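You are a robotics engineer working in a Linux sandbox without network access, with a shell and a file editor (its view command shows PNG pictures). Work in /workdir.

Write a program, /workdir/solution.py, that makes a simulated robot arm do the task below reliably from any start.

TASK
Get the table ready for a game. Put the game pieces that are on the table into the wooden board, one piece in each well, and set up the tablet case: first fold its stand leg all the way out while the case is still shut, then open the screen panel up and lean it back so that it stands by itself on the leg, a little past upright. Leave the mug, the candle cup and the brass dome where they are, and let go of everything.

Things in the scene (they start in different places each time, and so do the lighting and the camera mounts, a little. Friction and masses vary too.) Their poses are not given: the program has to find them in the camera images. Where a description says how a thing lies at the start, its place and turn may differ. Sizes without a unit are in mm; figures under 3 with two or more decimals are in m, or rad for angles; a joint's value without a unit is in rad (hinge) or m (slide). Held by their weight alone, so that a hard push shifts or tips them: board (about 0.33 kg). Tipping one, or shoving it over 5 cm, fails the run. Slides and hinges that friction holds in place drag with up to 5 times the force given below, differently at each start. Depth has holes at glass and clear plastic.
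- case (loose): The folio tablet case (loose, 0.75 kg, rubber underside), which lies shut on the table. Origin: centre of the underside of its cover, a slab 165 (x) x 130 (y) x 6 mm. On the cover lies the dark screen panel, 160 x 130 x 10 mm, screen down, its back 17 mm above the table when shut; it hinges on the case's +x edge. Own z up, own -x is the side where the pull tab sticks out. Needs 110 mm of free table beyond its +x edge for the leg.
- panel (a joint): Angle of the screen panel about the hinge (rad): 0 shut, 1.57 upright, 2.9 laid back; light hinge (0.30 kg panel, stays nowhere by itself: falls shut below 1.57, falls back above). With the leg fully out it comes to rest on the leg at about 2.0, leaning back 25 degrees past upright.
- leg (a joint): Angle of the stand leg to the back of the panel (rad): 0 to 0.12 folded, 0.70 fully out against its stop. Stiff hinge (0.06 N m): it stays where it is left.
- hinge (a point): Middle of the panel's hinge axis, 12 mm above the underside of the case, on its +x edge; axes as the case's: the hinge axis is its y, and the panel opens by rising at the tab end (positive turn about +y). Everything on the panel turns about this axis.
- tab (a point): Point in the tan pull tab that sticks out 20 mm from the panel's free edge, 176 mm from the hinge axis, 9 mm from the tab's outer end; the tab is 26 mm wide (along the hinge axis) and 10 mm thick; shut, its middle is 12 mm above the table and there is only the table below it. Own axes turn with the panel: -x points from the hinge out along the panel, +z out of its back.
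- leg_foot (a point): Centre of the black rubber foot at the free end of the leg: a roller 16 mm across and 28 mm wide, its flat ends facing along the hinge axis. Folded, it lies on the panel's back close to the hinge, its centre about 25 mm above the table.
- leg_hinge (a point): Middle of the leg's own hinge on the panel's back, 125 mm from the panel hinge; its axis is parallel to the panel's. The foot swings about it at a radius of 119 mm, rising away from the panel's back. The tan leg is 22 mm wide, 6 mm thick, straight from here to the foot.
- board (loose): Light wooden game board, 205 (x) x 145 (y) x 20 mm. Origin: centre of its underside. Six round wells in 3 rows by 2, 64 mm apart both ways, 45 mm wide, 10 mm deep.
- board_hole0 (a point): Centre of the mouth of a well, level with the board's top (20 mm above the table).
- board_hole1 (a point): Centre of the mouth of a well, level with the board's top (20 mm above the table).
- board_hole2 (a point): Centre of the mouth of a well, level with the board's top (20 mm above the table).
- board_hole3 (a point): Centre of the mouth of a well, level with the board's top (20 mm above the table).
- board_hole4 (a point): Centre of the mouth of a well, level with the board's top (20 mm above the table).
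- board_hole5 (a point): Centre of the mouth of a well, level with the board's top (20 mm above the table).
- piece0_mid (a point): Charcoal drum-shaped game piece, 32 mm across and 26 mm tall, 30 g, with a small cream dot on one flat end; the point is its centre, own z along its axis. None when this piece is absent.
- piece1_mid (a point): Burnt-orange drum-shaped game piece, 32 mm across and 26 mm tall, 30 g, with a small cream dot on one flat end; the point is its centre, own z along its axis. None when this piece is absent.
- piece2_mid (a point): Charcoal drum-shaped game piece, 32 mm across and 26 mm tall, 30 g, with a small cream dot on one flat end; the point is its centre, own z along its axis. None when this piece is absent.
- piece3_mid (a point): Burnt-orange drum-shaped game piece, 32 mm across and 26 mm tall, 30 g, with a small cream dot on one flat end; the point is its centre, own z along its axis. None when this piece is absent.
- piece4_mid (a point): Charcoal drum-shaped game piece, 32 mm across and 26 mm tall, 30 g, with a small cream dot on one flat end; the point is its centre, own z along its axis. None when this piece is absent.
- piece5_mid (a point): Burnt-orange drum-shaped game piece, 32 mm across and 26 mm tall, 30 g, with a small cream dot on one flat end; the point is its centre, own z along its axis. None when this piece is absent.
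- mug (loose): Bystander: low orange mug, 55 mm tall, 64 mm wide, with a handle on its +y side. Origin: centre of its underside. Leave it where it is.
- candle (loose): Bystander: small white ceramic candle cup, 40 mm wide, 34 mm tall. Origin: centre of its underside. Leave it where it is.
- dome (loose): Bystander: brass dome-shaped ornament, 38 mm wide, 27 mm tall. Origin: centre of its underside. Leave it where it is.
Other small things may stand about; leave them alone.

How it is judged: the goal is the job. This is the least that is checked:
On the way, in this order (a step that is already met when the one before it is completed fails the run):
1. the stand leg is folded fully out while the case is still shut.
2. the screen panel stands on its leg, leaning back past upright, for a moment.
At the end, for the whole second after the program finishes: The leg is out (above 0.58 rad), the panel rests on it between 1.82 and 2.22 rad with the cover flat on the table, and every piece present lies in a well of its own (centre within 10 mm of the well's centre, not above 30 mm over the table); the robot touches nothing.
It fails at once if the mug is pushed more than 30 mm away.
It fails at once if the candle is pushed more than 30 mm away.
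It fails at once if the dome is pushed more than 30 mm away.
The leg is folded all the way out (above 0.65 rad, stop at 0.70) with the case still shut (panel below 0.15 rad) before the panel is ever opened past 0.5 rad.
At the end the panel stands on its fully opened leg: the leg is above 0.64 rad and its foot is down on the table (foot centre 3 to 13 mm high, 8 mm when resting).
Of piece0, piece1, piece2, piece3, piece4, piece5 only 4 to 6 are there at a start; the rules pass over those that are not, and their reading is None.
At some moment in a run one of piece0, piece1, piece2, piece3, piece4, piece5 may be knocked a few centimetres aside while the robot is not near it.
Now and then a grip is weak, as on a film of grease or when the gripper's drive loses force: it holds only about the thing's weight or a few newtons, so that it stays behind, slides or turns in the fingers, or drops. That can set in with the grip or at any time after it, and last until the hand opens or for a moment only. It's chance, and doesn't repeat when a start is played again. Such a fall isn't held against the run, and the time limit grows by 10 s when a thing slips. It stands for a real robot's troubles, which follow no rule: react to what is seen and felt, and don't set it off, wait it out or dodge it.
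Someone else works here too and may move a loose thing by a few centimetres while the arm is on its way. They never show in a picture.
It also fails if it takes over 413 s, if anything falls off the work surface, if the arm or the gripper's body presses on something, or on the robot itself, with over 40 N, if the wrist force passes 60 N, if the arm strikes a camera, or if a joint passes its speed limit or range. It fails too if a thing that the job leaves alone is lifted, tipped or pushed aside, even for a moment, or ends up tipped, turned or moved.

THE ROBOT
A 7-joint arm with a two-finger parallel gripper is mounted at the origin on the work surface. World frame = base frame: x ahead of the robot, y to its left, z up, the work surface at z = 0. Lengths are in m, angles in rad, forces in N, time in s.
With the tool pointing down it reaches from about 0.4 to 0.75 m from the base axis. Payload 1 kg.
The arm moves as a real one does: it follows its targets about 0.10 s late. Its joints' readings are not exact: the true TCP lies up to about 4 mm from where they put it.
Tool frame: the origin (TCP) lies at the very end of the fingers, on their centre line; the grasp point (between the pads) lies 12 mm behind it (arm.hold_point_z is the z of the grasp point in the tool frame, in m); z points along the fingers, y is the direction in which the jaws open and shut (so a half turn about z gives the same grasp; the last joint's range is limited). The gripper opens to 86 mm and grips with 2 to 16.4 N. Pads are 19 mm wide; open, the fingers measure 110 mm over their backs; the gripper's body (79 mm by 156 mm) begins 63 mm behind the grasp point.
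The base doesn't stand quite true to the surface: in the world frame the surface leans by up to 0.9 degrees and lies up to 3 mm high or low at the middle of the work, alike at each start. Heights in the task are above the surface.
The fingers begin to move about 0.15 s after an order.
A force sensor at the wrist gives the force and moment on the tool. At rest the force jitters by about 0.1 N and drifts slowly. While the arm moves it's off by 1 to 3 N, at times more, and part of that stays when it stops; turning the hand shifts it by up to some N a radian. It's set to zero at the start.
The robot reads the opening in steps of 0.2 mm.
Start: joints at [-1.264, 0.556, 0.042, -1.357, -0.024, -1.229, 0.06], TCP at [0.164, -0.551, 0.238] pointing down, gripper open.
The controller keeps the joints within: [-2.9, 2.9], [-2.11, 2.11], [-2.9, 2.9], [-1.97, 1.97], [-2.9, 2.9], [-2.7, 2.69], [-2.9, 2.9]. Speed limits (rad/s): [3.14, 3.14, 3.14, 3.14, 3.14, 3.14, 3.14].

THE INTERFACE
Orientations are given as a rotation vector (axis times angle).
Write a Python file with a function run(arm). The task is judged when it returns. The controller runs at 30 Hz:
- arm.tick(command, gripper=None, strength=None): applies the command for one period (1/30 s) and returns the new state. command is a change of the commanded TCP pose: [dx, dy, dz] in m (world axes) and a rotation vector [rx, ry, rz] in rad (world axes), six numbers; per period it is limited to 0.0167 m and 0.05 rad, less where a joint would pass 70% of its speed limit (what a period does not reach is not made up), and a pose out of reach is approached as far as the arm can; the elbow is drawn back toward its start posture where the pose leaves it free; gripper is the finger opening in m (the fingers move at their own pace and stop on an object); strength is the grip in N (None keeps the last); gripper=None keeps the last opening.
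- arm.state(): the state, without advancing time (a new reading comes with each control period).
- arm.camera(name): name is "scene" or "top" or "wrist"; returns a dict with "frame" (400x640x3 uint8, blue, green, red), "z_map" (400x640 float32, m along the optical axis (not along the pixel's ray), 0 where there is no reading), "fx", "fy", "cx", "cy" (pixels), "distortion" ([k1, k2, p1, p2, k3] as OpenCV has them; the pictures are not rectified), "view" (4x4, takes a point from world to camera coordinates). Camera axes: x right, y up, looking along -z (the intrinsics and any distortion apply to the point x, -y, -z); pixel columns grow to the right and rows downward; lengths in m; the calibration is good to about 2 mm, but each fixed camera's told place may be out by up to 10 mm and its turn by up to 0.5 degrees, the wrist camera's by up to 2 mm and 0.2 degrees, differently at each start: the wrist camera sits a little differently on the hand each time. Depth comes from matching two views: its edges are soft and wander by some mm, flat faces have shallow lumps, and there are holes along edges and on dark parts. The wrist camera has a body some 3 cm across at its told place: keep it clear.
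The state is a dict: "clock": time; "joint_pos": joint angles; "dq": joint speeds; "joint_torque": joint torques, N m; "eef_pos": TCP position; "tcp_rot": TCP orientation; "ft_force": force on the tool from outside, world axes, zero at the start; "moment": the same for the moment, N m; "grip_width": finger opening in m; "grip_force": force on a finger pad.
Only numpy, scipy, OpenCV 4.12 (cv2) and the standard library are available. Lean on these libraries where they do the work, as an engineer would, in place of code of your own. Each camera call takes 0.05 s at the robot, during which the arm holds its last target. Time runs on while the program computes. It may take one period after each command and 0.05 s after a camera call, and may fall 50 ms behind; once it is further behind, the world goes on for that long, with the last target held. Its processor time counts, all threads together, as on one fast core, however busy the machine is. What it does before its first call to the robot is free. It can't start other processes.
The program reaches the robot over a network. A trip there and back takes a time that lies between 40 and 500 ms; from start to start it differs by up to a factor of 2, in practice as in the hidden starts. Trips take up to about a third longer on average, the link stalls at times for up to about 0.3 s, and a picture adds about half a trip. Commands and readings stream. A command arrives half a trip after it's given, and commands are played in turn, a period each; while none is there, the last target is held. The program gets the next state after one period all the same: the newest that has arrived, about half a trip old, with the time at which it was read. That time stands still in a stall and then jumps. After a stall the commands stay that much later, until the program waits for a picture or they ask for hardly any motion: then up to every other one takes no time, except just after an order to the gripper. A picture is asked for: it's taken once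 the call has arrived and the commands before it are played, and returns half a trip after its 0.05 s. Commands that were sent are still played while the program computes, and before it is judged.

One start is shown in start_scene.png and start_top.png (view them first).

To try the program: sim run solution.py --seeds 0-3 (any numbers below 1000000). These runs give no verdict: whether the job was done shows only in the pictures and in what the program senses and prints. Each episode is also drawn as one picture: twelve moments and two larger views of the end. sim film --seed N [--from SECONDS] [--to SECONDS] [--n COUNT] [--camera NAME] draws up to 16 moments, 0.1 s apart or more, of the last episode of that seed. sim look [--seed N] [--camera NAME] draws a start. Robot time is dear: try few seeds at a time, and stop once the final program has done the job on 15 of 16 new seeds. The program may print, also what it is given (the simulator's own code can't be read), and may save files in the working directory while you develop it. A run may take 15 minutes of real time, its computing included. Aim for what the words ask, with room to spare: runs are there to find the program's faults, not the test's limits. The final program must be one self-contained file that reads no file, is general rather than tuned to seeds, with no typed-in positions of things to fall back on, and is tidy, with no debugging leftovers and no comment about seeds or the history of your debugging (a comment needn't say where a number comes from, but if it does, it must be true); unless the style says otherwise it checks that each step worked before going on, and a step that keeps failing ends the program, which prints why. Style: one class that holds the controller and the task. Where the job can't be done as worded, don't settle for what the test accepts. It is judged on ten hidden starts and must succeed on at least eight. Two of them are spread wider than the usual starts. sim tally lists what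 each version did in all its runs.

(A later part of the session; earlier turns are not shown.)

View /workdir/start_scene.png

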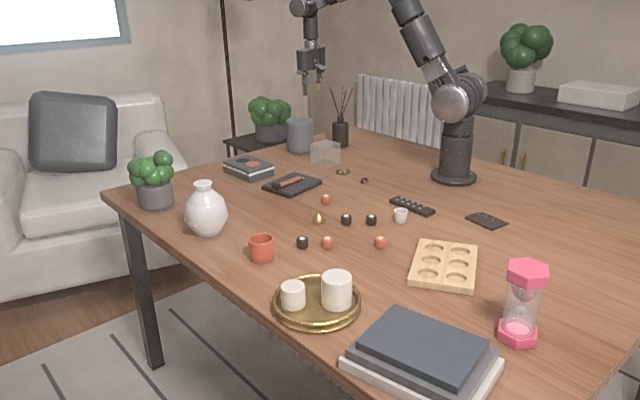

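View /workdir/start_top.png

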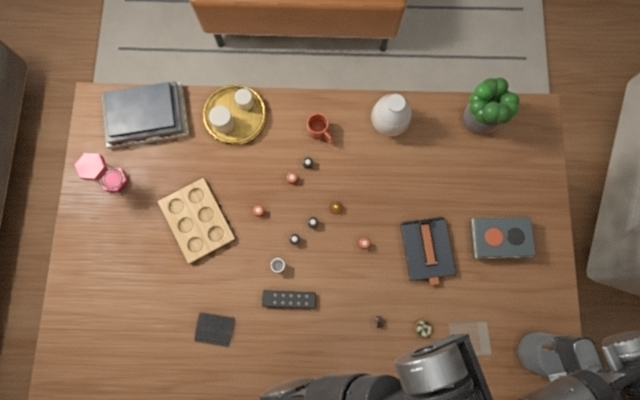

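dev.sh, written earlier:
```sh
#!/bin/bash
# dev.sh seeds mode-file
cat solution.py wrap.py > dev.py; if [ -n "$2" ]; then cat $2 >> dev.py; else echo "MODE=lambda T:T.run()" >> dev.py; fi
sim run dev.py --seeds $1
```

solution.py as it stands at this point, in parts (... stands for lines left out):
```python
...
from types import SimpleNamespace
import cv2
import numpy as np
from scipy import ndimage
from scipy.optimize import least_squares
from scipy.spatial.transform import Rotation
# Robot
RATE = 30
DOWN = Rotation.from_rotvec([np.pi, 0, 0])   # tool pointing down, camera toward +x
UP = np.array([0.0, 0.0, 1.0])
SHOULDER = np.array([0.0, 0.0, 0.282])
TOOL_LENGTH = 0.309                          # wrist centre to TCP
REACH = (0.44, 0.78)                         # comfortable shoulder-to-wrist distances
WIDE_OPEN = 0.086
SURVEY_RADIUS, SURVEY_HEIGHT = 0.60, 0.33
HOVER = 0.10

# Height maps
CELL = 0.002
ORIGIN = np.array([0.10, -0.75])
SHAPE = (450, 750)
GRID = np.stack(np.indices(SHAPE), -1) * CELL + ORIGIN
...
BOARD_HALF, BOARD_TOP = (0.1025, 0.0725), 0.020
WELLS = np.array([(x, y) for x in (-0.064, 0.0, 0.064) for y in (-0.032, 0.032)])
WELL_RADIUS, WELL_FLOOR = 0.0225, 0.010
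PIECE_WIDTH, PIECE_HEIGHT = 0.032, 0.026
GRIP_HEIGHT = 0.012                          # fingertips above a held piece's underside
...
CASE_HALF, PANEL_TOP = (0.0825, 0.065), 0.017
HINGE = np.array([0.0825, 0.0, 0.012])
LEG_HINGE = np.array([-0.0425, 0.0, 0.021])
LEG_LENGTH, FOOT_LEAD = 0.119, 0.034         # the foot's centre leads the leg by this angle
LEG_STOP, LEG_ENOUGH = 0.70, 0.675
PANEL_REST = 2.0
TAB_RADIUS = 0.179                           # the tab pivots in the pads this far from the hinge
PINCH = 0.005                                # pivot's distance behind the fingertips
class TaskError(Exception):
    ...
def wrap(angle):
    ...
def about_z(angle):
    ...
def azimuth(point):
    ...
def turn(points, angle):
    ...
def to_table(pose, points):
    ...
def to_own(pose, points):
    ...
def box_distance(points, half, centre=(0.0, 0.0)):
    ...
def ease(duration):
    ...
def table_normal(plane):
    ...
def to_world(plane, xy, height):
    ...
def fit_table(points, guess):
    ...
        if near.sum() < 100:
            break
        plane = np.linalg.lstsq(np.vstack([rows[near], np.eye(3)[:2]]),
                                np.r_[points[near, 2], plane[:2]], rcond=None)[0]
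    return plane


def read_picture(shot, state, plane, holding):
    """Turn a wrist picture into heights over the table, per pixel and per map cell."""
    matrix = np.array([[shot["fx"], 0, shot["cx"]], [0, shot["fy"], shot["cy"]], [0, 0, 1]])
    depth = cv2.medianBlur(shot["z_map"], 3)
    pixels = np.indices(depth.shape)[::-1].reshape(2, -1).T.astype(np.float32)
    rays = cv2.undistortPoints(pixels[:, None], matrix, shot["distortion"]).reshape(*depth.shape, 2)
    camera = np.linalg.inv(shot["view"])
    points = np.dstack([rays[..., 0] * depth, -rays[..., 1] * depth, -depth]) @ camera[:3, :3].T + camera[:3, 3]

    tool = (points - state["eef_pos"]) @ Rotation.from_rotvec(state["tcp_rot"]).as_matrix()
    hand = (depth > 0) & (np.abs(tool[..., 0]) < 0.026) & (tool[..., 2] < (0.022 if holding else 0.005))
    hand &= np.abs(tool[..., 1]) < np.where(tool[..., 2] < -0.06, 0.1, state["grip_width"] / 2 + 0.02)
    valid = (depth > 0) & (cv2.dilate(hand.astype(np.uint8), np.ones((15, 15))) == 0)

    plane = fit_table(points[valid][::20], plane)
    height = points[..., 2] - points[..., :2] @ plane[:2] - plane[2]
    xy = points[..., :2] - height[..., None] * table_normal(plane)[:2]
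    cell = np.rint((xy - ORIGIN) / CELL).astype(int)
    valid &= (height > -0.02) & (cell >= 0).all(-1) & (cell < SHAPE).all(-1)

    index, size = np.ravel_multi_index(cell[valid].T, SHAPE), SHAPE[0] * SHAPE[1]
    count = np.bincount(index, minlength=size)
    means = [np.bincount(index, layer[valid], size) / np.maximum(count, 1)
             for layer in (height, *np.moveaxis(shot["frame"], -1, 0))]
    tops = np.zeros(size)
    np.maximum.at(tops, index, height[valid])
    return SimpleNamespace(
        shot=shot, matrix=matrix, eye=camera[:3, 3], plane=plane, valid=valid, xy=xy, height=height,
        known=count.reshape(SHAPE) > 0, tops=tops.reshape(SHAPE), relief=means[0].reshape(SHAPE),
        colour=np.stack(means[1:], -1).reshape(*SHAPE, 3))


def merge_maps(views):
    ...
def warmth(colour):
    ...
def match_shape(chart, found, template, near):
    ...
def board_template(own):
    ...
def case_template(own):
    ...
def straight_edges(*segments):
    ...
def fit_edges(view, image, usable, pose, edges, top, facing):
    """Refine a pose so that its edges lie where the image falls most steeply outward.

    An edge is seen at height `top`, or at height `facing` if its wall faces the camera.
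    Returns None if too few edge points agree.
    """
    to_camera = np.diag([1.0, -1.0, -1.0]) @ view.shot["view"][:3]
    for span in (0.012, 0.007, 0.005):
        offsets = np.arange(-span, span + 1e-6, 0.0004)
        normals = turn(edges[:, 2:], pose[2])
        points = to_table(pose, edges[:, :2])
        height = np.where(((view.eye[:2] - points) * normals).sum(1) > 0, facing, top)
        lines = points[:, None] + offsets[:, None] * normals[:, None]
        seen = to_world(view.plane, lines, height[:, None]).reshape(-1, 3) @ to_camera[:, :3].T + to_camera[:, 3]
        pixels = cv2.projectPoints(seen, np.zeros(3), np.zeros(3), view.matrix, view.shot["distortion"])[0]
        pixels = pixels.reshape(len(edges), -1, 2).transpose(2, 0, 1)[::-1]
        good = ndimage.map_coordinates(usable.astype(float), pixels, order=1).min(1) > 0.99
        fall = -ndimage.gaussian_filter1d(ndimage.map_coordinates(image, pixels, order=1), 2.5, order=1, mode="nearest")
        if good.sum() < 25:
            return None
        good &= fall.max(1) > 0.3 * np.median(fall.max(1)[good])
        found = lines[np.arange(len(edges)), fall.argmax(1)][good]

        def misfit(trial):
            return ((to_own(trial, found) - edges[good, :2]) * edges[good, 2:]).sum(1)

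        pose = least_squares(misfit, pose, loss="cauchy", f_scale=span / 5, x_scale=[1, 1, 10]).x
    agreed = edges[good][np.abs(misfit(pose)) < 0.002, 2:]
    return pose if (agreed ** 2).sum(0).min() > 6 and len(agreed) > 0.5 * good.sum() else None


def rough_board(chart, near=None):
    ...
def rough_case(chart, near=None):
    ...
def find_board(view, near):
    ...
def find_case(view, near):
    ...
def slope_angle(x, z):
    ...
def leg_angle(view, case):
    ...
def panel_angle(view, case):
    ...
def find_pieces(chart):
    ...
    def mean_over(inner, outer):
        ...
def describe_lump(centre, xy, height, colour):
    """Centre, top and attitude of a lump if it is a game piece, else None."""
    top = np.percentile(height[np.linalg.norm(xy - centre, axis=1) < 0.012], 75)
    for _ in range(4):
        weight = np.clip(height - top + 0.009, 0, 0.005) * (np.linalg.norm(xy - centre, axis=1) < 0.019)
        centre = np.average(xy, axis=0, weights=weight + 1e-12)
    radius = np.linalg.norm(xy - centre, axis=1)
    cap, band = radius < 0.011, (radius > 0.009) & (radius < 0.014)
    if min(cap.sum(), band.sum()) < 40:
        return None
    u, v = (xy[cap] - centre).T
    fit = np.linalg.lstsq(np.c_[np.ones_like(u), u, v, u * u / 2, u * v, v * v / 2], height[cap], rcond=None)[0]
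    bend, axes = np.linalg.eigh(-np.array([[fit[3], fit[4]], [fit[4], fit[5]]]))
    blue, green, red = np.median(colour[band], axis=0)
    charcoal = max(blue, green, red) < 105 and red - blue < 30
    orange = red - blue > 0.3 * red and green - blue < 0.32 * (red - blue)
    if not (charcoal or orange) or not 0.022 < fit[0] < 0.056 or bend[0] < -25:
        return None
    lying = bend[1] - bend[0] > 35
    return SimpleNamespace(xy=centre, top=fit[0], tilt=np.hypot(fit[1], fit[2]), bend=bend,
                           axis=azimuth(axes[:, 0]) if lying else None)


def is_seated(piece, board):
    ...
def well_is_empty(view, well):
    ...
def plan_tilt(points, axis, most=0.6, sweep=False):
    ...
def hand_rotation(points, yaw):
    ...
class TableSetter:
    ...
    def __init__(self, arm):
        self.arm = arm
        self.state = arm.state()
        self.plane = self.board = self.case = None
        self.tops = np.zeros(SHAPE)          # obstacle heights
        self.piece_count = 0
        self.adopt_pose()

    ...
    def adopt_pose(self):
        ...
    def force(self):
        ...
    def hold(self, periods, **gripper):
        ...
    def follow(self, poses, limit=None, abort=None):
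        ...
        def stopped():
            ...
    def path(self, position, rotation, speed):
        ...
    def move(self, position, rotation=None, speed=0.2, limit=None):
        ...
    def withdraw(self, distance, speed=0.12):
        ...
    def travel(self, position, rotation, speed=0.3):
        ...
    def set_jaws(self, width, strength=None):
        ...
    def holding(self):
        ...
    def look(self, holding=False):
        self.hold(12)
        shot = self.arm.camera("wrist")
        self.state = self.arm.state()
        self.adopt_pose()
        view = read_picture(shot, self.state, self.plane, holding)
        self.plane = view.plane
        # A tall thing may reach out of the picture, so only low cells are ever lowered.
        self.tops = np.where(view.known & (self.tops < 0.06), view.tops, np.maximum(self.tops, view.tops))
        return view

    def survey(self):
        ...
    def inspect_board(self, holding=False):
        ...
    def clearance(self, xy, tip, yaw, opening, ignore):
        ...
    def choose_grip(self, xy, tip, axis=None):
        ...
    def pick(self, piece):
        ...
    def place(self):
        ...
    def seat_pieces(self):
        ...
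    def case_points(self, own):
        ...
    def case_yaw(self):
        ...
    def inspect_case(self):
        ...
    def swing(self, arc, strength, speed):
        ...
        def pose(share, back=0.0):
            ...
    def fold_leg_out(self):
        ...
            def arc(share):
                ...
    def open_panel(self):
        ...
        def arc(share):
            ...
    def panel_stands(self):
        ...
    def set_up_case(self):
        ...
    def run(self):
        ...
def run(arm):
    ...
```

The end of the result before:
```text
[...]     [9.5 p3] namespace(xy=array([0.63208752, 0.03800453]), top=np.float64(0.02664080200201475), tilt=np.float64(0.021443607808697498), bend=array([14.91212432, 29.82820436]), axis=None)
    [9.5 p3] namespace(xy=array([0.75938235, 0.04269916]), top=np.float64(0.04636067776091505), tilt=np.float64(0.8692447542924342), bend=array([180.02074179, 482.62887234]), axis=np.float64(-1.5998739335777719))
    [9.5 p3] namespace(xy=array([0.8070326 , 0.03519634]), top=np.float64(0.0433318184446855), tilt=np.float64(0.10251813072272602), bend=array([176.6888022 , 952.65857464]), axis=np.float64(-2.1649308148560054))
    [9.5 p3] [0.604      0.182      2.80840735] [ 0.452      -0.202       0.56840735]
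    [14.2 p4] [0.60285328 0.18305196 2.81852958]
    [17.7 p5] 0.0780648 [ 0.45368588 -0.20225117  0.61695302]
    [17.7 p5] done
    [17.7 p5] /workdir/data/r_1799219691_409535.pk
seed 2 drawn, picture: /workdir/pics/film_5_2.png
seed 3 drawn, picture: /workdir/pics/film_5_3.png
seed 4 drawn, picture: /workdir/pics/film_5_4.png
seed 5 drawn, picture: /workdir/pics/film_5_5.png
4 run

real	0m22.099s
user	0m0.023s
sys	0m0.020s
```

```bash
cd /workdir; cat > off.py <<'E'
import pickle,glob,sys,numpy as np,cv2
import solution as S
np.set_printoptions(precision=4,suppress=True,linewidth=160)
def load(f):
    log,pics=pickle.load(open(f,'rb'));pl=None;V=[]
    for c,s in pics:
        v=S.read_picture(c,s,pl,0.02<s['grip_width']<0.036);pl=v.plane;v.state=s;V.append(v)
    return log,V
def draw(ch):
    im=ch.colour.astype(np.uint8).copy()
    h=cv2.applyColorMap(np.clip((ch.relief+.005)/.06*255,0,255).astype(np.uint8),cv2.COLORMAP_TURBO);h[~ch.known]=0
    return np.hstack([im[::-1,::-1],h[::-1,::-1]])
E
cat > a4.py <<'E'
from off import *
ims=[]
for f in sorted(glob.glob('data/r_*.pk')):
    log,V=load(f);ch=S.merge_maps(V[:4]);ims.append(draw(ch));print(f)
    for v in V:
        c=v.shot;s=v.state
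        d=c['z_map'];g=np.indices(d.shape)[::-1].reshape(2,-1).T.astype(np.float32)
        r=cv2.undistortPoints(g[:,None],v.matrix,c['distortion']).reshape(400,640,2);T=np.linalg.inv(c['view'])
        P=np.dstack([r[...,0]*d,-r[...,1]*d,-d])@T[:3,:3].T+T[:3,3];Rm=S.Rotation.from_rotvec(s['tcp_rot']).as_matrix()
        L=((P-s['eef_pos'])@Rm)[(d>0)&(d<.2)]*1000
        k=(L[:,2]<-40)&(L[:,2]>-66)&(L[:,0]>6)
        a=L[k&(L[:,1]>0)];b=L[k&(L[:,1]<0)]
        print(' plane',v.plane[:2],round(v.plane@[.55,0,1],4),'cam',(T[:3,3]-s['eef_pos'])@Rm,'x',np.percentile(L[k,0],70).round(2),'y',((np.median(a[:,1])+np.median(b[:,1]))/2).round(2),'z',np.percentile(L[(L[:,0]>5)&(L[:,2]>-10),2],95).round(2))
cv2.imwrite('m.png',np.vstack(ims))
E
python3 a4.py
```

View /workdir/m.png

```text
data/r_1799219691_409535.pk
 plane [-0.018  -0.0003] -0.0005 cam [ 0.0667 -0.0048 -0.1457] x 10.42 y 1.1 z 4.74
 plane [-0.019  -0.0025] -0.001 cam [ 0.0672 -0.0046 -0.1449] x 10.87 y 1.43 z 3.91
 plane [-0.0186 -0.005 ] -0.0009 cam [ 0.0669 -0.0047 -0.1445] x 10.43 y 1.19 z 2.38
 plane [-0.0175 -0.0074] -0.0002 cam [ 0.0664 -0.0047 -0.1439] x 9.81 y 1.15 z 2.34
 plane [-0.0183 -0.0057] -0.0002 cam [ 0.0666 -0.004  -0.1466] x 10.42 y 1.87 z 2.27
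 plane [-0.0183 -0.0016] -0.0007 cam [ 0.0668 -0.0045 -0.1461] x 10.53 y 1.37 z 4.13
data/r_1799219692_409535.pk
 plane [-0.0179  0.0013] 0.0002 cam [ 0.0667 -0.0047 -0.1459] x 9.08 y 0.87 z 1.31
 plane [-0.0195 -0.0011] -0.0007 cam [ 0.0674 -0.0046 -0.1451] x 9.8 y 1.06 z 1.23
 plane [-0.02   -0.0039] -0.001 cam [ 0.0666 -0.0047 -0.1444] x 8.81 y 1.04 z 0.77
 plane [-0.0193 -0.0069] -0.0005 cam [ 0.0663 -0.0046 -0.144 ] x 8.42 y 1.15 z 0.35
 plane [-0.0199 -0.0074] 0.0004 cam [ 0.067  -0.0044 -0.1463] x 9.49 y 1.31 z 1.73
 plane [-0.0201 -0.0013] -0.0003 cam [ 0.0673 -0.0047 -0.146 ] x 9.85 y 0.96 z 2.51
data/r_1799219693_409535.pk
 plane [-0.0188  0.0004] 0.0005 cam [ 0.0664 -0.0047 -0.1458] x 9.4 y 0.84 z 1.35
 plane [-0.02   -0.0023] -0.0002 cam [ 0.0664 -0.0046 -0.1439] x 9.18 y 0.93 z 1.8
 plane [-0.0199 -0.0052] -0.0001 cam [ 0.0669 -0.0046 -0.1446] x 9.79 y 0.79 z 2.58
 plane [-0.0185 -0.0079] 0.0006 cam [ 0.0664 -0.0047 -0.144 ] x 9.15 y 0.73 z 1.86
 plane [-0.0168  0.    ] 0.0005 cam [ 0.0671 -0.0048 -0.1451] x 10.3 y 0.75 z 4.86
 plane [-0.0194 -0.0061] -0.0003 cam [ 0.0668 -0.0045 -0.1478] x 10.15 y 0.95 z 3.0
data/r_1799219694_409535.pk
 plane [-0.0189 -0.0012] -0.0009 cam [ 0.0664 -0.0047 -0.1463] x 7.39 y 0.98 z -2.18
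 plane [-0.0192 -0.0038] -0.0011 cam [ 0.0669 -0.0045 -0.1446] x 7.79 y 1.15 z -0.66
 plane [-0.0184 -0.0062] -0.0008 cam [ 0.0666 -0.0046 -0.1441] x 7.3 y 1.12 z -1.22
 plane [-0.0169 -0.0083] 0.0002 cam [ 0.0664 -0.0047 -0.144 ] x 7.27 y 1.07 z -1.35
 plane [-0.0201 -0.0022] -0.0003 cam [ 0.0673 -0.0047 -0.1445] x 8.26 y 1.15 z 0.84
 plane [-0.0168 -0.0075] 0.0008 cam [ 0.0672 -0.0047 -0.146 ] x 8.29 y 0.97 z 0.41
```

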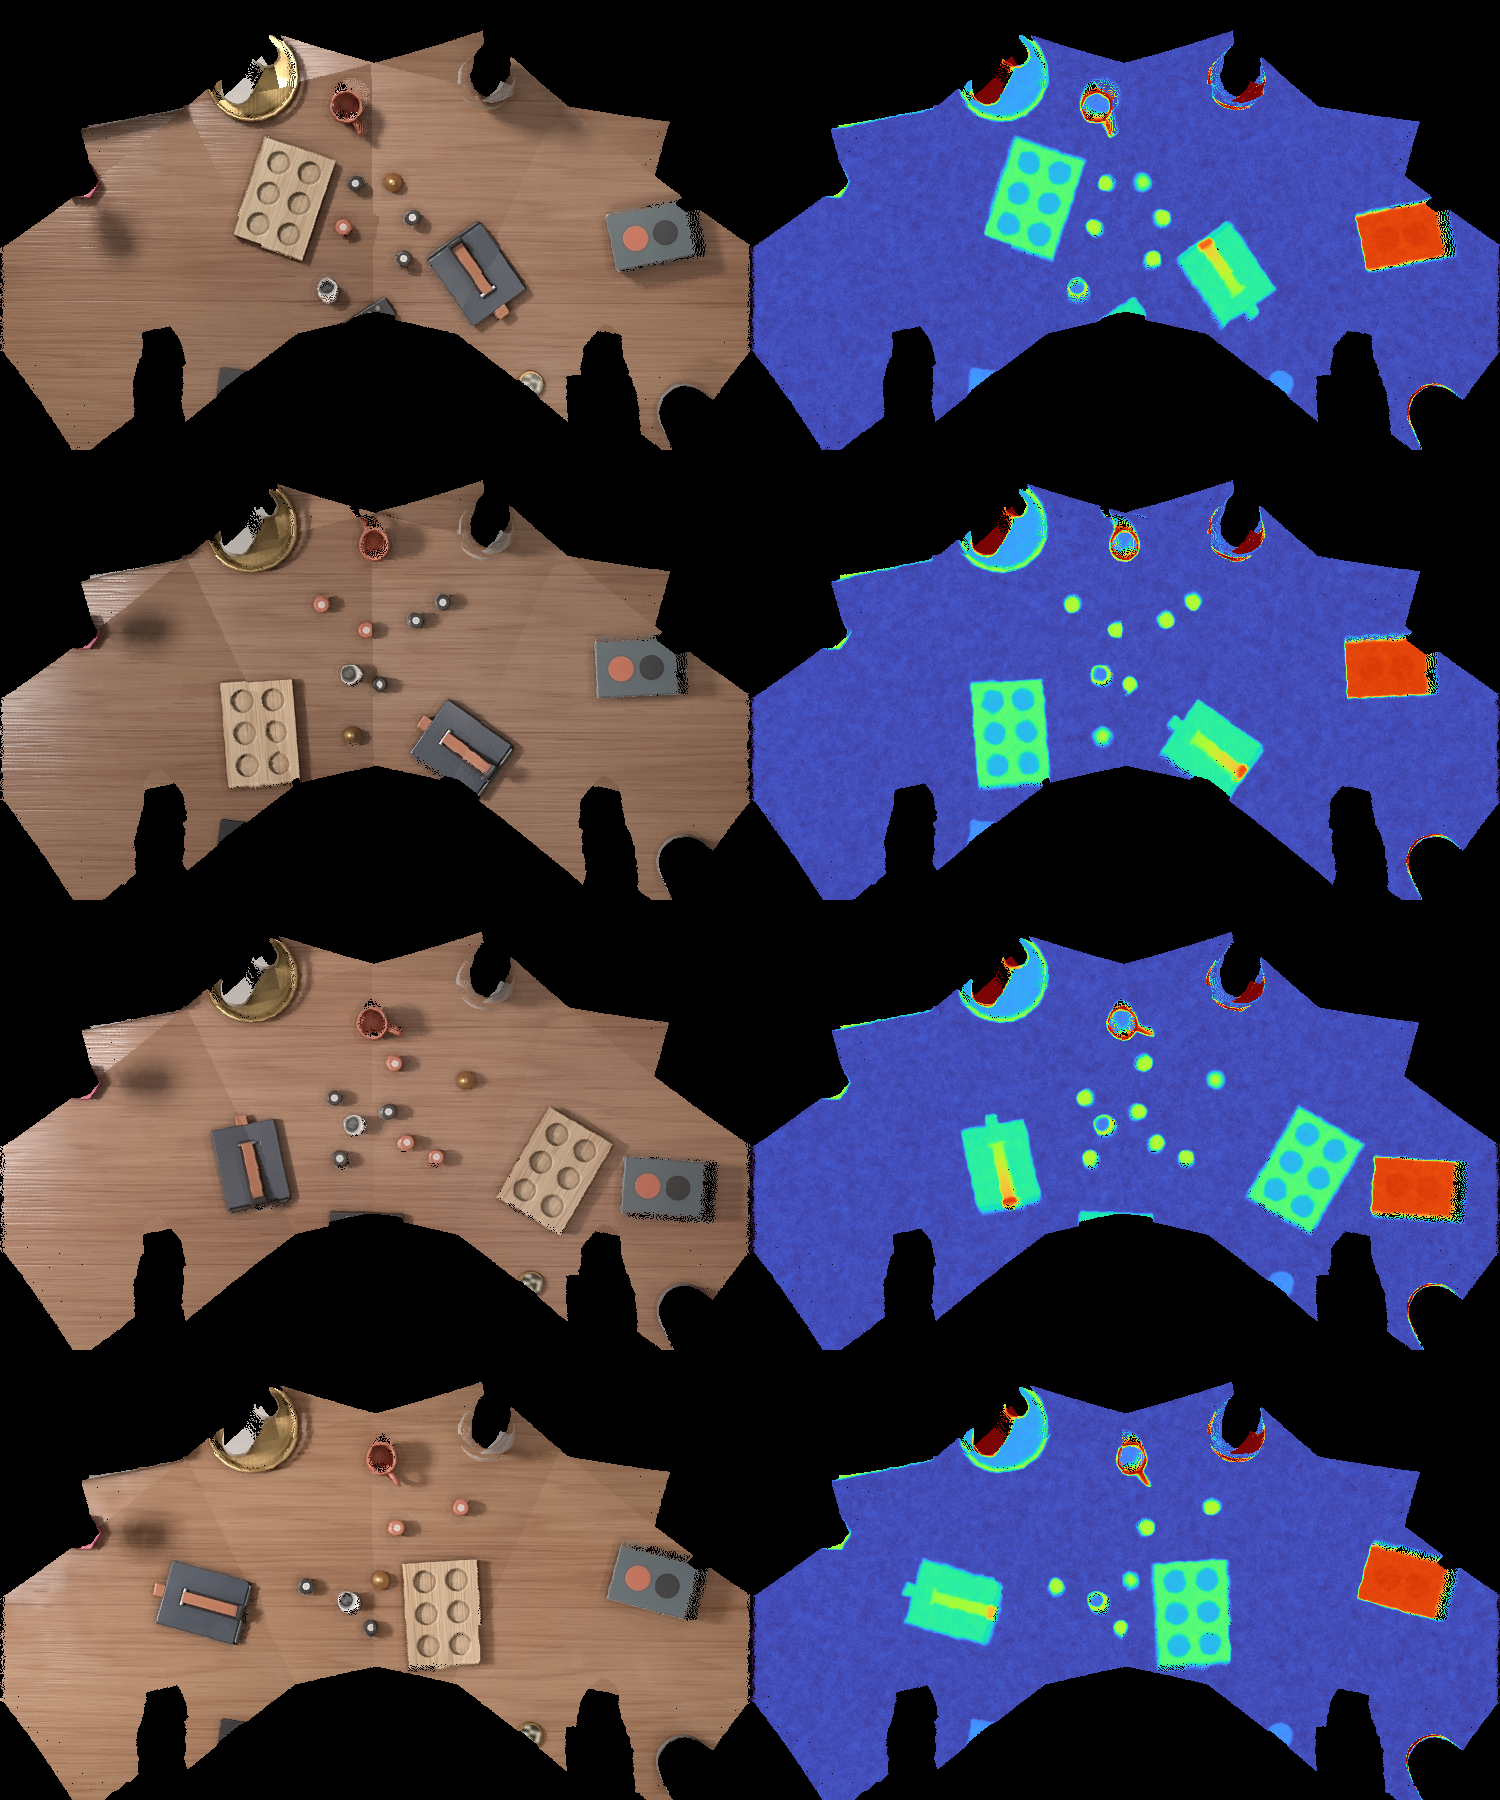

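```bash
cd /workdir; cat > a5.py <<'E'
from off import *
ims=[]
l0,p0=pickle.load(open('data/probe.pk','rb'))
for f in sorted(glob.glob('data/r_*.pk')):
    log,pics=pickle.load(open(f,'rb'))
    row=[]
    for c,s in pics[1:3]:
        row+=[c['frame'][235:345,170:240],c['frame'][235:345,420:490]]
    d=pics[1][0]['z_map'];dd=cv2.applyColorMap(np.clip((d-.1)/.1*255,0,255).astype(np.uint8),cv2.COLORMAP_TURBO)
    row+=[dd[235:345,170:240],dd[235:345,420:490]]
    ims.append(cv2.resize(np.hstack(row),None,fx=4,fy=4,interpolation=cv2.INTER_CUBIC))
    print([ (round(c['fx'],2),round(c['cx'],2),round(c['cy'],2)) for c,s in pics[:1]])
cv2.imwrite('m.png',np.vstack(ims))
for c,g,s,p in log[105:175:2]: print(round(s['clock'],3),(s['eef_pos']-p)*1000,np.abs(s['dq']).max().round(3))
for c,s in pics:print(s['clock'],np.abs(s['dq']).max().round(3))
E
python3 a5.py
```

View /workdir/m.png

```text
[(409.54, 316.38, 200.54)]
[(409.54, 316.38, 200.54)]
[(409.54, 316.38, 200.54)]
[(409.54, 316.38, 200.54)]
4.225 [ -73.7074 -134.703     1.5797] 0.259
4.283 [ -75.4366 -147.0832    1.953 ] 0.286
4.367 [ -70.085  -150.3234    2.0328] 0.379
4.425 [ -65.1561 -152.9295    2.1433] 0.413
4.467 [ -61.7208 -156.7199    2.5137] 0.405
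4.517 [ -57.1599 -155.614     2.3256] 0.417
4.558 [ -52.9253 -152.2046    1.5724] 0.451
4.7 [ -31.6058 -110.4054   -0.7593] 0.486
4.75 [-25.1427 -94.878   -1.5462] 0.467
4.808 [-18.5155 -76.9775  -1.9185] 0.451
4.875 [-11.6981 -57.4222  -1.9017] 0.419
4.958 [ -5.1786 -35.6792  -2.1998] 0.338
5.033 [ -1.3875 -21.4047  -2.3524] 0.27
5.1 [  0.6833 -11.3702  -2.5119] 0.226
5.975 [ 0.1549 -0.5563  0.3541] 0.006
6.05 [-0.6411 -4.6986  0.456 ] 0.002
6.117 [ -2.2793 -12.8259   0.5101] 0.003
6.183 [ -4.5115 -24.7681   0.569 ] 0.002
6.217 [ -7.0641 -40.1624   0.5921] 0.002
6.275 [ -9.5807 -58.4906   0.5938] 0.002
6.342 [-11.7252 -79.2476   0.6065] 0.001
6.458 [ -13.2425 -101.7296    0.6178] 0.022
6.508 [ -13.9672 -125.091     0.6611] 0.056
6.575 [ -13.1235 -146.5466    0.4217] 0.136
6.658 [ -10.1056 -159.7649   -0.2397] 0.262
6.725 [  -5.8534 -169.6146   -0.0569] 0.323
6.783 [  -1.2718 -177.0665    0.0463] 0.352
6.833 [   3.6552 -180.8333   -0.2273] 0.333
6.908 [   8.826  -178.6946   -0.1219] 0.274
6.975 [  12.558  -175.2434   -0.0818] 0.422
7.033 [  15.8811 -160.6764   -0.3818] 0.524
7.1 [  17.3211 -135.9731   -1.3564] 0.513
7.183 [  16.751  -106.8076   -2.6143] 0.482
7.25 [ 15.344  -84.3709  -2.9516] 0.48
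7.308 [ 13.6309 -64.9531  -2.6911] 0.456
3.3417 0.016
5.8417 0.008
8.2917 0.008
10.7167 0.007
16.6583 0.003
21.7417 0.002
```

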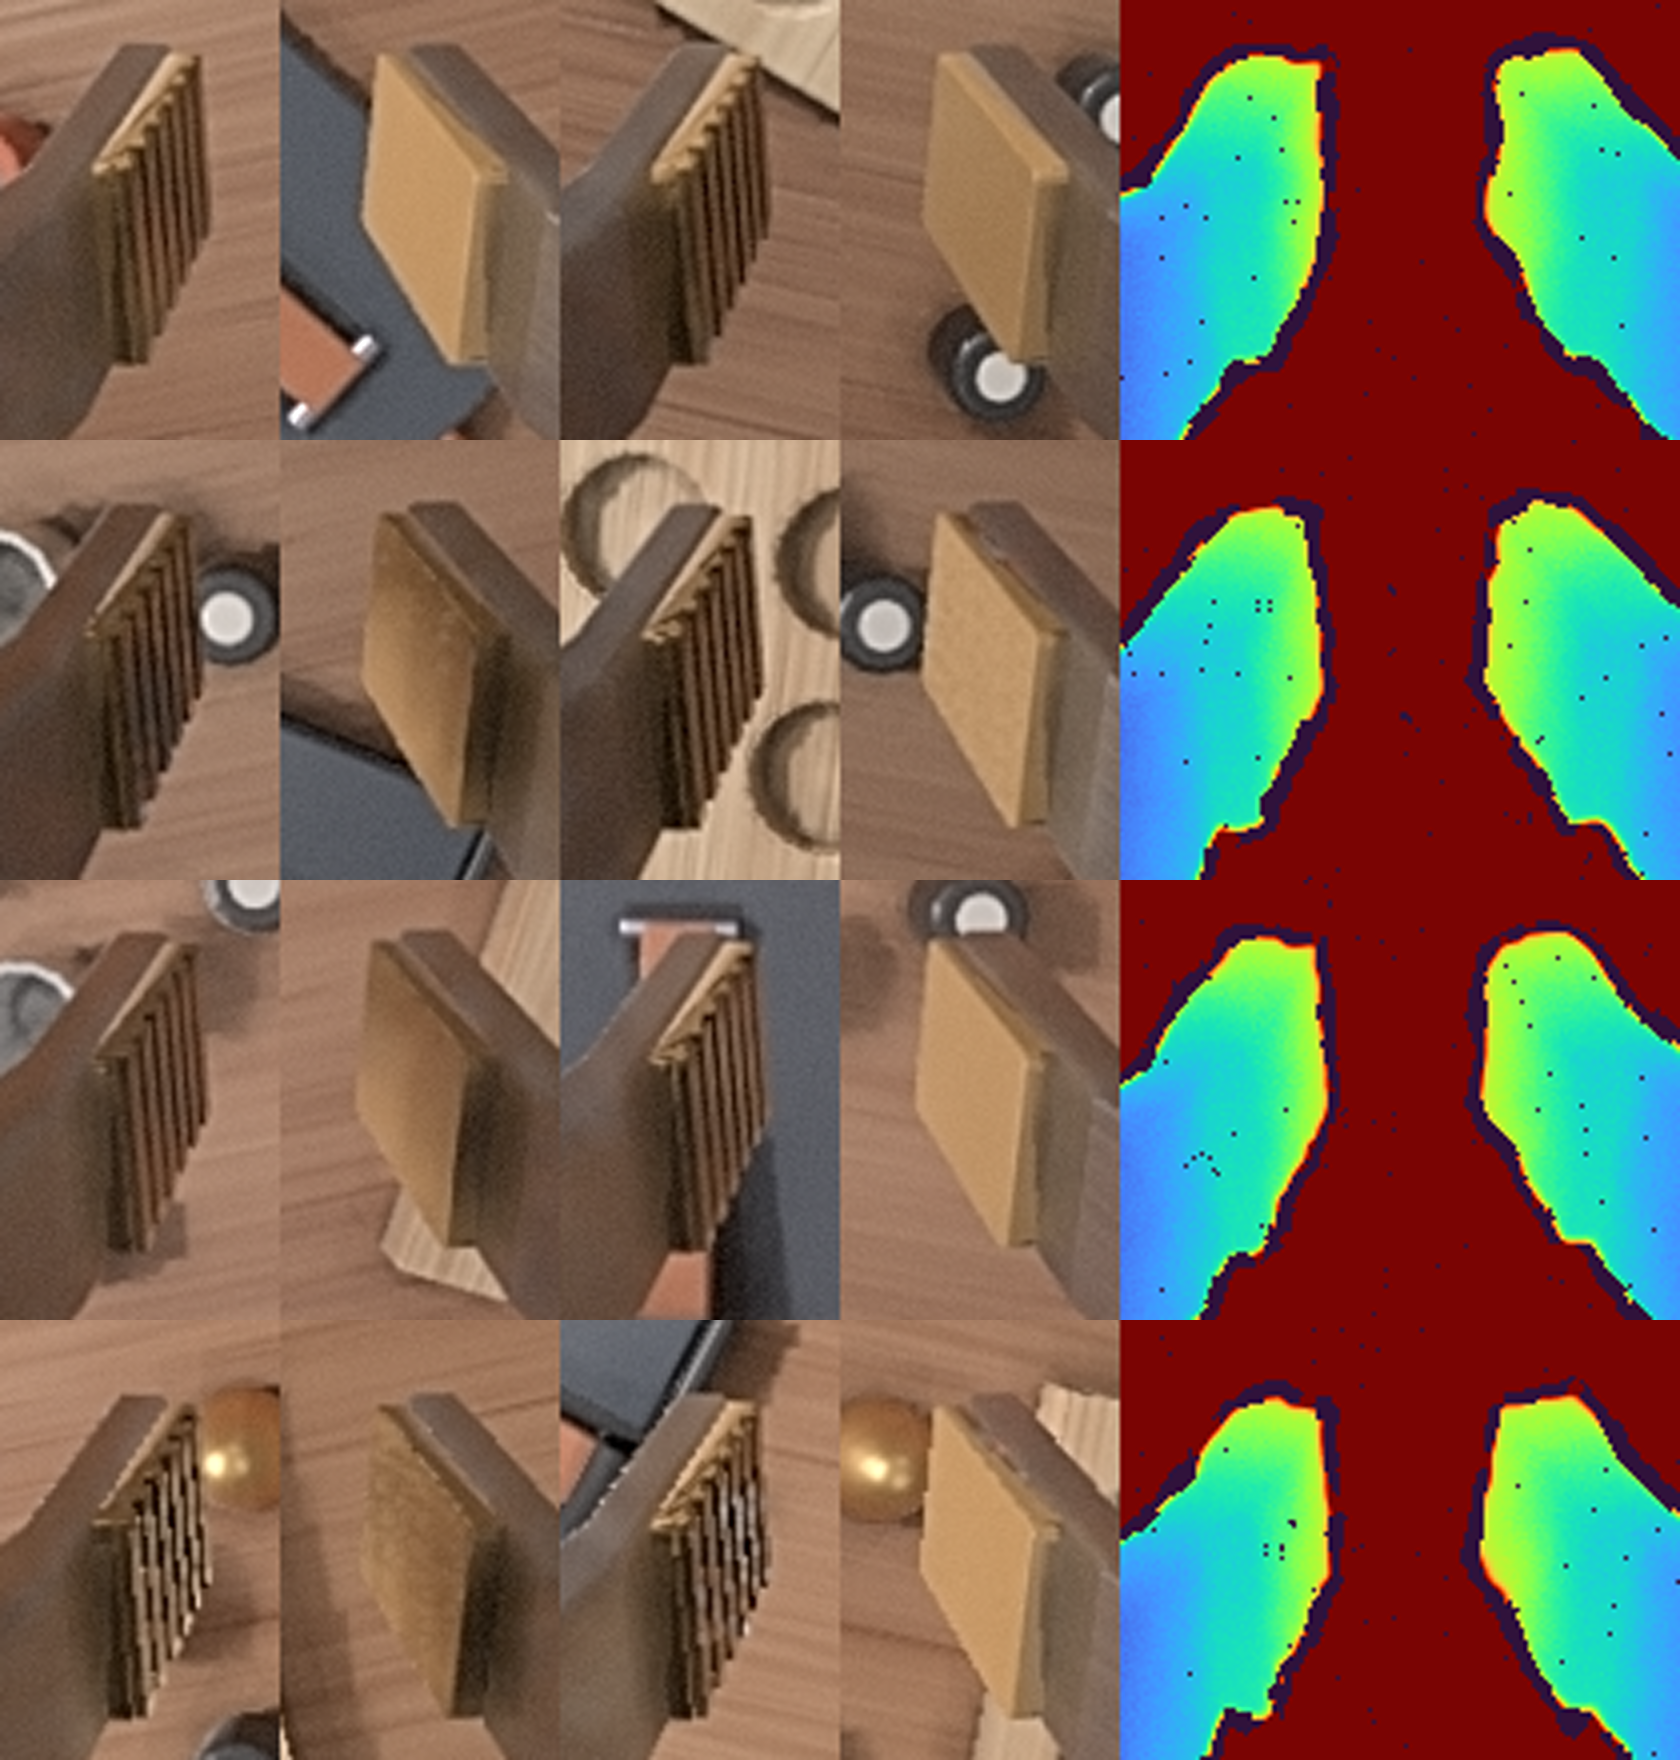

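```bash
cd /workdir; python3 - <<'E'
s=open('solution.py').read()
a=s.index('def read_picture');b=s.index('    hand = (depth > 0)')
s=s[:a]+'''def transform(matrix, points):
    return points @ matrix[:3, :3].T + matrix[:3, 3]


def unproject(shot):
    """Camera matrix, depth, and each pixel's point in camera coordinates."""
    matrix = np.array([[shot["fx"], 0, shot["cx"]], [0, shot["fy"], shot["cy"]], [0, 0, 1]])
    depth = cv2.medianBlur(shot["z_map"], 3)
    pixels = np.indices(depth.shape)[::-1].reshape(2, -1).T.astype(np.float32)
    rays = cv2.undistortPoints(pixels[:, None], matrix, shot["distortion"]).reshape(*depth.shape, 2)
    return matrix, depth, np.dstack([rays[..., 0] * depth, -rays[..., 1] * depth, -depth])


def calibrate_mount(shot, state):
    """The camera's pose in the tool frame, as told and as corrected by where it sees the fingers."""
    hand = np.eye(4)
    hand[:3, :3], hand[:3, 3] = Rotation.from_rotvec(state["tcp_rot"]).as_matrix(), state["eef_pos"]
    told = np.linalg.inv(shot["view"] @ hand)
    _, depth, points = unproject(shot)
    x, y, z = transform(told, points[depth > 0]).T
    face = (z > -0.066) & (z < -0.04) & (np.abs(x - FINGER_FACE) < 0.004) & (np.abs(y) < 0.065)
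    true = told.copy()
    if min((face & (y > 0)).sum(), (face & (y < 0)).sum()) > 200:
        error = [np.percentile(x[face], 70) - FINGER_FACE,
                 (np.median(y[face & (y > 0)]) + np.median(y[face & (y < 0)])) / 2]
        true[:2, 3] -= np.clip(error, -0.003, 0.003)
    return told, true


def read_picture(shot, mount, opening, plane, holding):
    """Turn a wrist picture into heights over the table, per pixel and per map cell."""
    told, true = mount
    camera = np.linalg.inv(told @ shot["view"]) @ true
    matrix, depth, seen = unproject(shot)
    points, tool = transform(camera, seen), transform(true, seen)
'''+s[b:]
s=s.replace('state["grip_width"] / 2 + 0.02','opening / 2 + 0.02')
s=s.replace('shot=shot, matrix=matrix, eye','shot=shot, matrix=matrix, camera=camera, eye')
s=s.replace('np.diag([1.0, -1.0, -1.0]) @ view.shot["view"][:3]','np.diag([1.0, -1.0, -1.0, 1.0]) @ np.linalg.inv(view.camera)')
s=s.replace('to_world(view.plane, lines, height[:, None]).reshape(-1, 3) @ to_camera[:, :3].T + to_camera[:, 3]','transform(to_camera, to_world(view.plane, lines, height[:, None]).reshape(-1, 3))')
s=s.replace('read_picture(shot, self.state, self.plane, holding)','read_picture(shot, self.mount, self.state["grip_width"], self.plane, holding)')
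s=s.replace('''        self.state = arm.state()
        self.plane''','''        shot = arm.camera("wrist")
        self.state = arm.state()
        self.mount = calibrate_mount(shot, self.state)
        self.plane''')
s=s.replace('WIDE_OPEN = 0.086\n','WIDE_OPEN = 0.086\nFINGER_FACE = 0.0097                         # tool x of the fingers\' side that faces the camera\n')
s=s.replace('0.60, 0.33','0.57, 0.36')
s=s.replace('''    if not (charcoal or orange) or not 0.022 < fit[0] < 0.056 or bend[0] < -25:
        return None
''','''    around = height[(radius > 0.022) & (radius < 0.028)]
    apart = len(around) > 70 and np.mean(around < fit[0] - 0.012) > 0.6
    shaped = 0.022 < fit[0] < 0.056 and -25 < bend[0] < 50 and bend[1] < 120 and np.hypot(fit[1], fit[2]) < 0.7
    if not (apart and shaped and (charcoal or orange)):
        return None
''')
open('solution.py','w').write(s)
s=open('off.py').read()
s=s.replace("for c,s in pics:\n        v=S.read_picture(c,s,pl,","M=S.calibrate_mount(*pics[0])\n    for c,s in pics:\n        v=S.read_picture(c,M,s['grip_width'],pl,")
open('off.py','w').write(s)
E
mkdir -p old; mv data/r_* old/
cat > m_cal.py <<'E'
def MODE(T):
    print('mount',((T.mount[1]-T.mount[0])[:3,3]*1000).round(2))
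    for p in T.survey(): print(p.xy.round(3),round(p.top,4),p.bend.round())
    T.inspect_case()
    P=T.position.copy();R0=T.rotation;res=[]
    for a in (-np.pi/2,0,np.pi/2):
        y=azimuth(P)+a
        T.move(P,about_z(y)*DOWN);T.hold(15);v=T.look();c=find_case(v,T.case);print(y,c,T.state['joint_pos'].round(2));res.append((y,c))
    print('err in tool',turn((res[0][1][:2]-res[2][1][:2])/2,-res[0][0])*[1000,-1000])
    T.inspect_case()
    T.set_jaws(0.0)
    T.move(T.case_points([-.02,.04,.05]));T.look()
    T.move(T.case_points([-.02,.04,.021]),speed=.04,limit=7);T.hold(15);f0=T.force()
    for h in np.arange(.020,.012,-.001):
        T.move(T.case_points([-.02,.04,h]));T.hold(18)
        d=T.force()-f0;print(round(h,4),'meas',round((T.state['eef_pos']-T.case_points([-.02,.04,0]))[2],4),d.round(1))
        if d[2]>6:break
    T.withdraw(.06)
    T.set_up_case()
E
time ./dev.sh 2,5 m_cal.py
```

```text
seed 2: ran (74.05 s, 6.2 s of it while the program computed)
  peaks (forces smoothed over 0.04 s; joint_speed as a share of its limit): {'wrist_N': 8.48, 'joint_speed': 0.37}; upsets: ['case was moved 19 mm at 14.7 s', 'piece5 knocked at 47.8 s']
  printed:
    [0.0 p0] mount [ 1.46 -1.06  0.  ]
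    [10.7 p4] [0.444 0.009] 0.0264 [ 3. 19.]
    [10.7 p4] [0.528 0.138] 0.0262 [ 1. 14.]
    [10.7 p4] [ 0.645 -0.045] 0.0268 [ 9. 24.]
    [10.7 p4] [ 0.686 -0.174] 0.0265 [11. 13.]
    [19.4 p6] -0.9679221292014064 [ 0.51087629  0.33373262 -1.84177937] [ 0.71  0.72 -0.12 -1.3   0.09 -1.13  1.55]
    [23.4 p7] 0.6028741975934901 [ 0.51151369  0.33446797 -1.8413452 ] [ 0.54  0.66  0.18 -1.38 -0.12 -1.11  0.13]
    [27.3 p8] 2.1736705243883865 [ 0.51090864  0.33511218 -1.84113685] [ 0.48  0.64  0.28 -1.41 -0.19 -1.11 -1.39]
    [27.3 p8] err in tool [0.55900747 0.40443703]
    [37.4 p10] 0.02 meas 0.0205 [0.1 0.1 0. ]
    [38.5 p10] 0.019 meas 0.0189 [ 0.2 -0.3 -0. ]
    [39.5 p10] 0.018 meas 0.0181 [ 0.  -0.2  0.1]
    [40.5 p10] 0.017 meas 0.0172 [ 0.3  0.  -0. ]
    [41.5 p10] 0.016 meas 0.0168 [-0.1 -0.2  1.7]
    [42.5 p10] 0.015 meas 0.0167 [-1.9 -0.5  8.3]
    [44.6 p11] leg at 0.022 rad
    [47.1 p12] the pull on the leg was cut short
    [49.5 p13] leg at 0.024 rad
    [52.0 p14] the pull on the leg was cut short
    [54.3 p15] leg at 0.020 rad
    [56.9 p16] the pull on the leg was cut short
    [59.2 p17] leg at 0.020 rad
    [61.7 p18] the pull on the leg was cut short
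    [64.2 p19] leg at 0.020 rad
    [66.6 p20] the pull on the leg was cut short
    [69.0 p21] leg at 0.023 rad
    [71.5 p22] the pull on the leg was cut short
    [71.5 p22] giving up the leg does not fold out
    [71.5 p22] /workdir/data/r_1799219856_409535.pk
seed 5: ran (70.98 s, 6.37 s of it while the program computed)
  peaks (forces smoothed over 0.04 s; joint_speed as a share of its limit): {'wrist_N': 11.71, 'joint_speed': 0.37}; upsets: ['piece4 knocked at 52.6 s']
  printed:
    [0.0 p0] mount [-1.29 -1.27  0.  ]
    [10.0 p4] [ 0.48  -0.058] 0.0265 [13. 17.]
    [10.0 p4] [0.543 0.064] 0.0263 [-3. 20.]
    [10.0 p4] [ 0.562 -0.074] 0.0265 [ 6. 11.]
    [10.0 p4] [0.631 0.039] 0.0268 [13. 23.]
    [21.2 p6] -1.9848726704311148 [ 0.451061   -0.20282614  0.61736084] [-0.15  0.58 -0.33 -1.61  0.21 -0.99  1.44]
    [24.9 p7] -0.41407634363621815 [ 0.451866   -0.20256622  0.61696529] [-0.39  0.47  0.04 -1.72 -0.02 -0.95  0.07]
    [28.6 p8] 1.1567199831586783 [ 0.45143251 -0.2015562   0.61770253] [-0.48  0.45  0.16 -1.75 -0.09 -0.95 -1.44]
    [28.6 p8] err in tool [ 0.65604813 -0.08541754]
    [37.6 p10] 0.02 meas 0.0197 [-0.1 -0.1 -0. ]
    [38.6 p10] 0.019 meas 0.0189 [-0.1 -0.2 -0. ]
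    [39.6 p10] 0.018 meas 0.0178 [-0.1  0.1  0.1]
    [40.6 p10] 0.017 meas 0.0173 [-0.5  0.5  4.1]
    [41.6 p10] 0.016 meas 0.0172 [-1.4  1.8 11.6]
    [43.8 p11] leg at 0.079 rad
    [46.1 p12] the pull on the leg was cut short
    [48.3 p13] leg at 0.081 rad
    [50.6 p14] the pull on the leg was cut short
    [52.8 p15] leg at 0.080 rad
    [55.0 p16] the pull on the leg was cut short
    [57.2 p17] leg at 0.081 rad
    [59.6 p18] the pull on the leg was cut short
    [61.8 p19] leg at 0.084 rad
    [64.1 p20] the pull on the leg was cut short
    [66.3 p21] leg at 0.077 rad
    [68.6 p22] the pull on the leg was cut short
    [68.6 p22] giving up the leg does not fold out
    [68.6 p22] /workdir/data/r_1799219853_409535.pk
seed 2 drawn, picture: /workdir/pics/film_7_2.png
seed 5 drawn, picture: /workdir/pics/film_7_5.png
2 run

real	1m1.892s
user	0m0.036s
sys	0m0.013s
```

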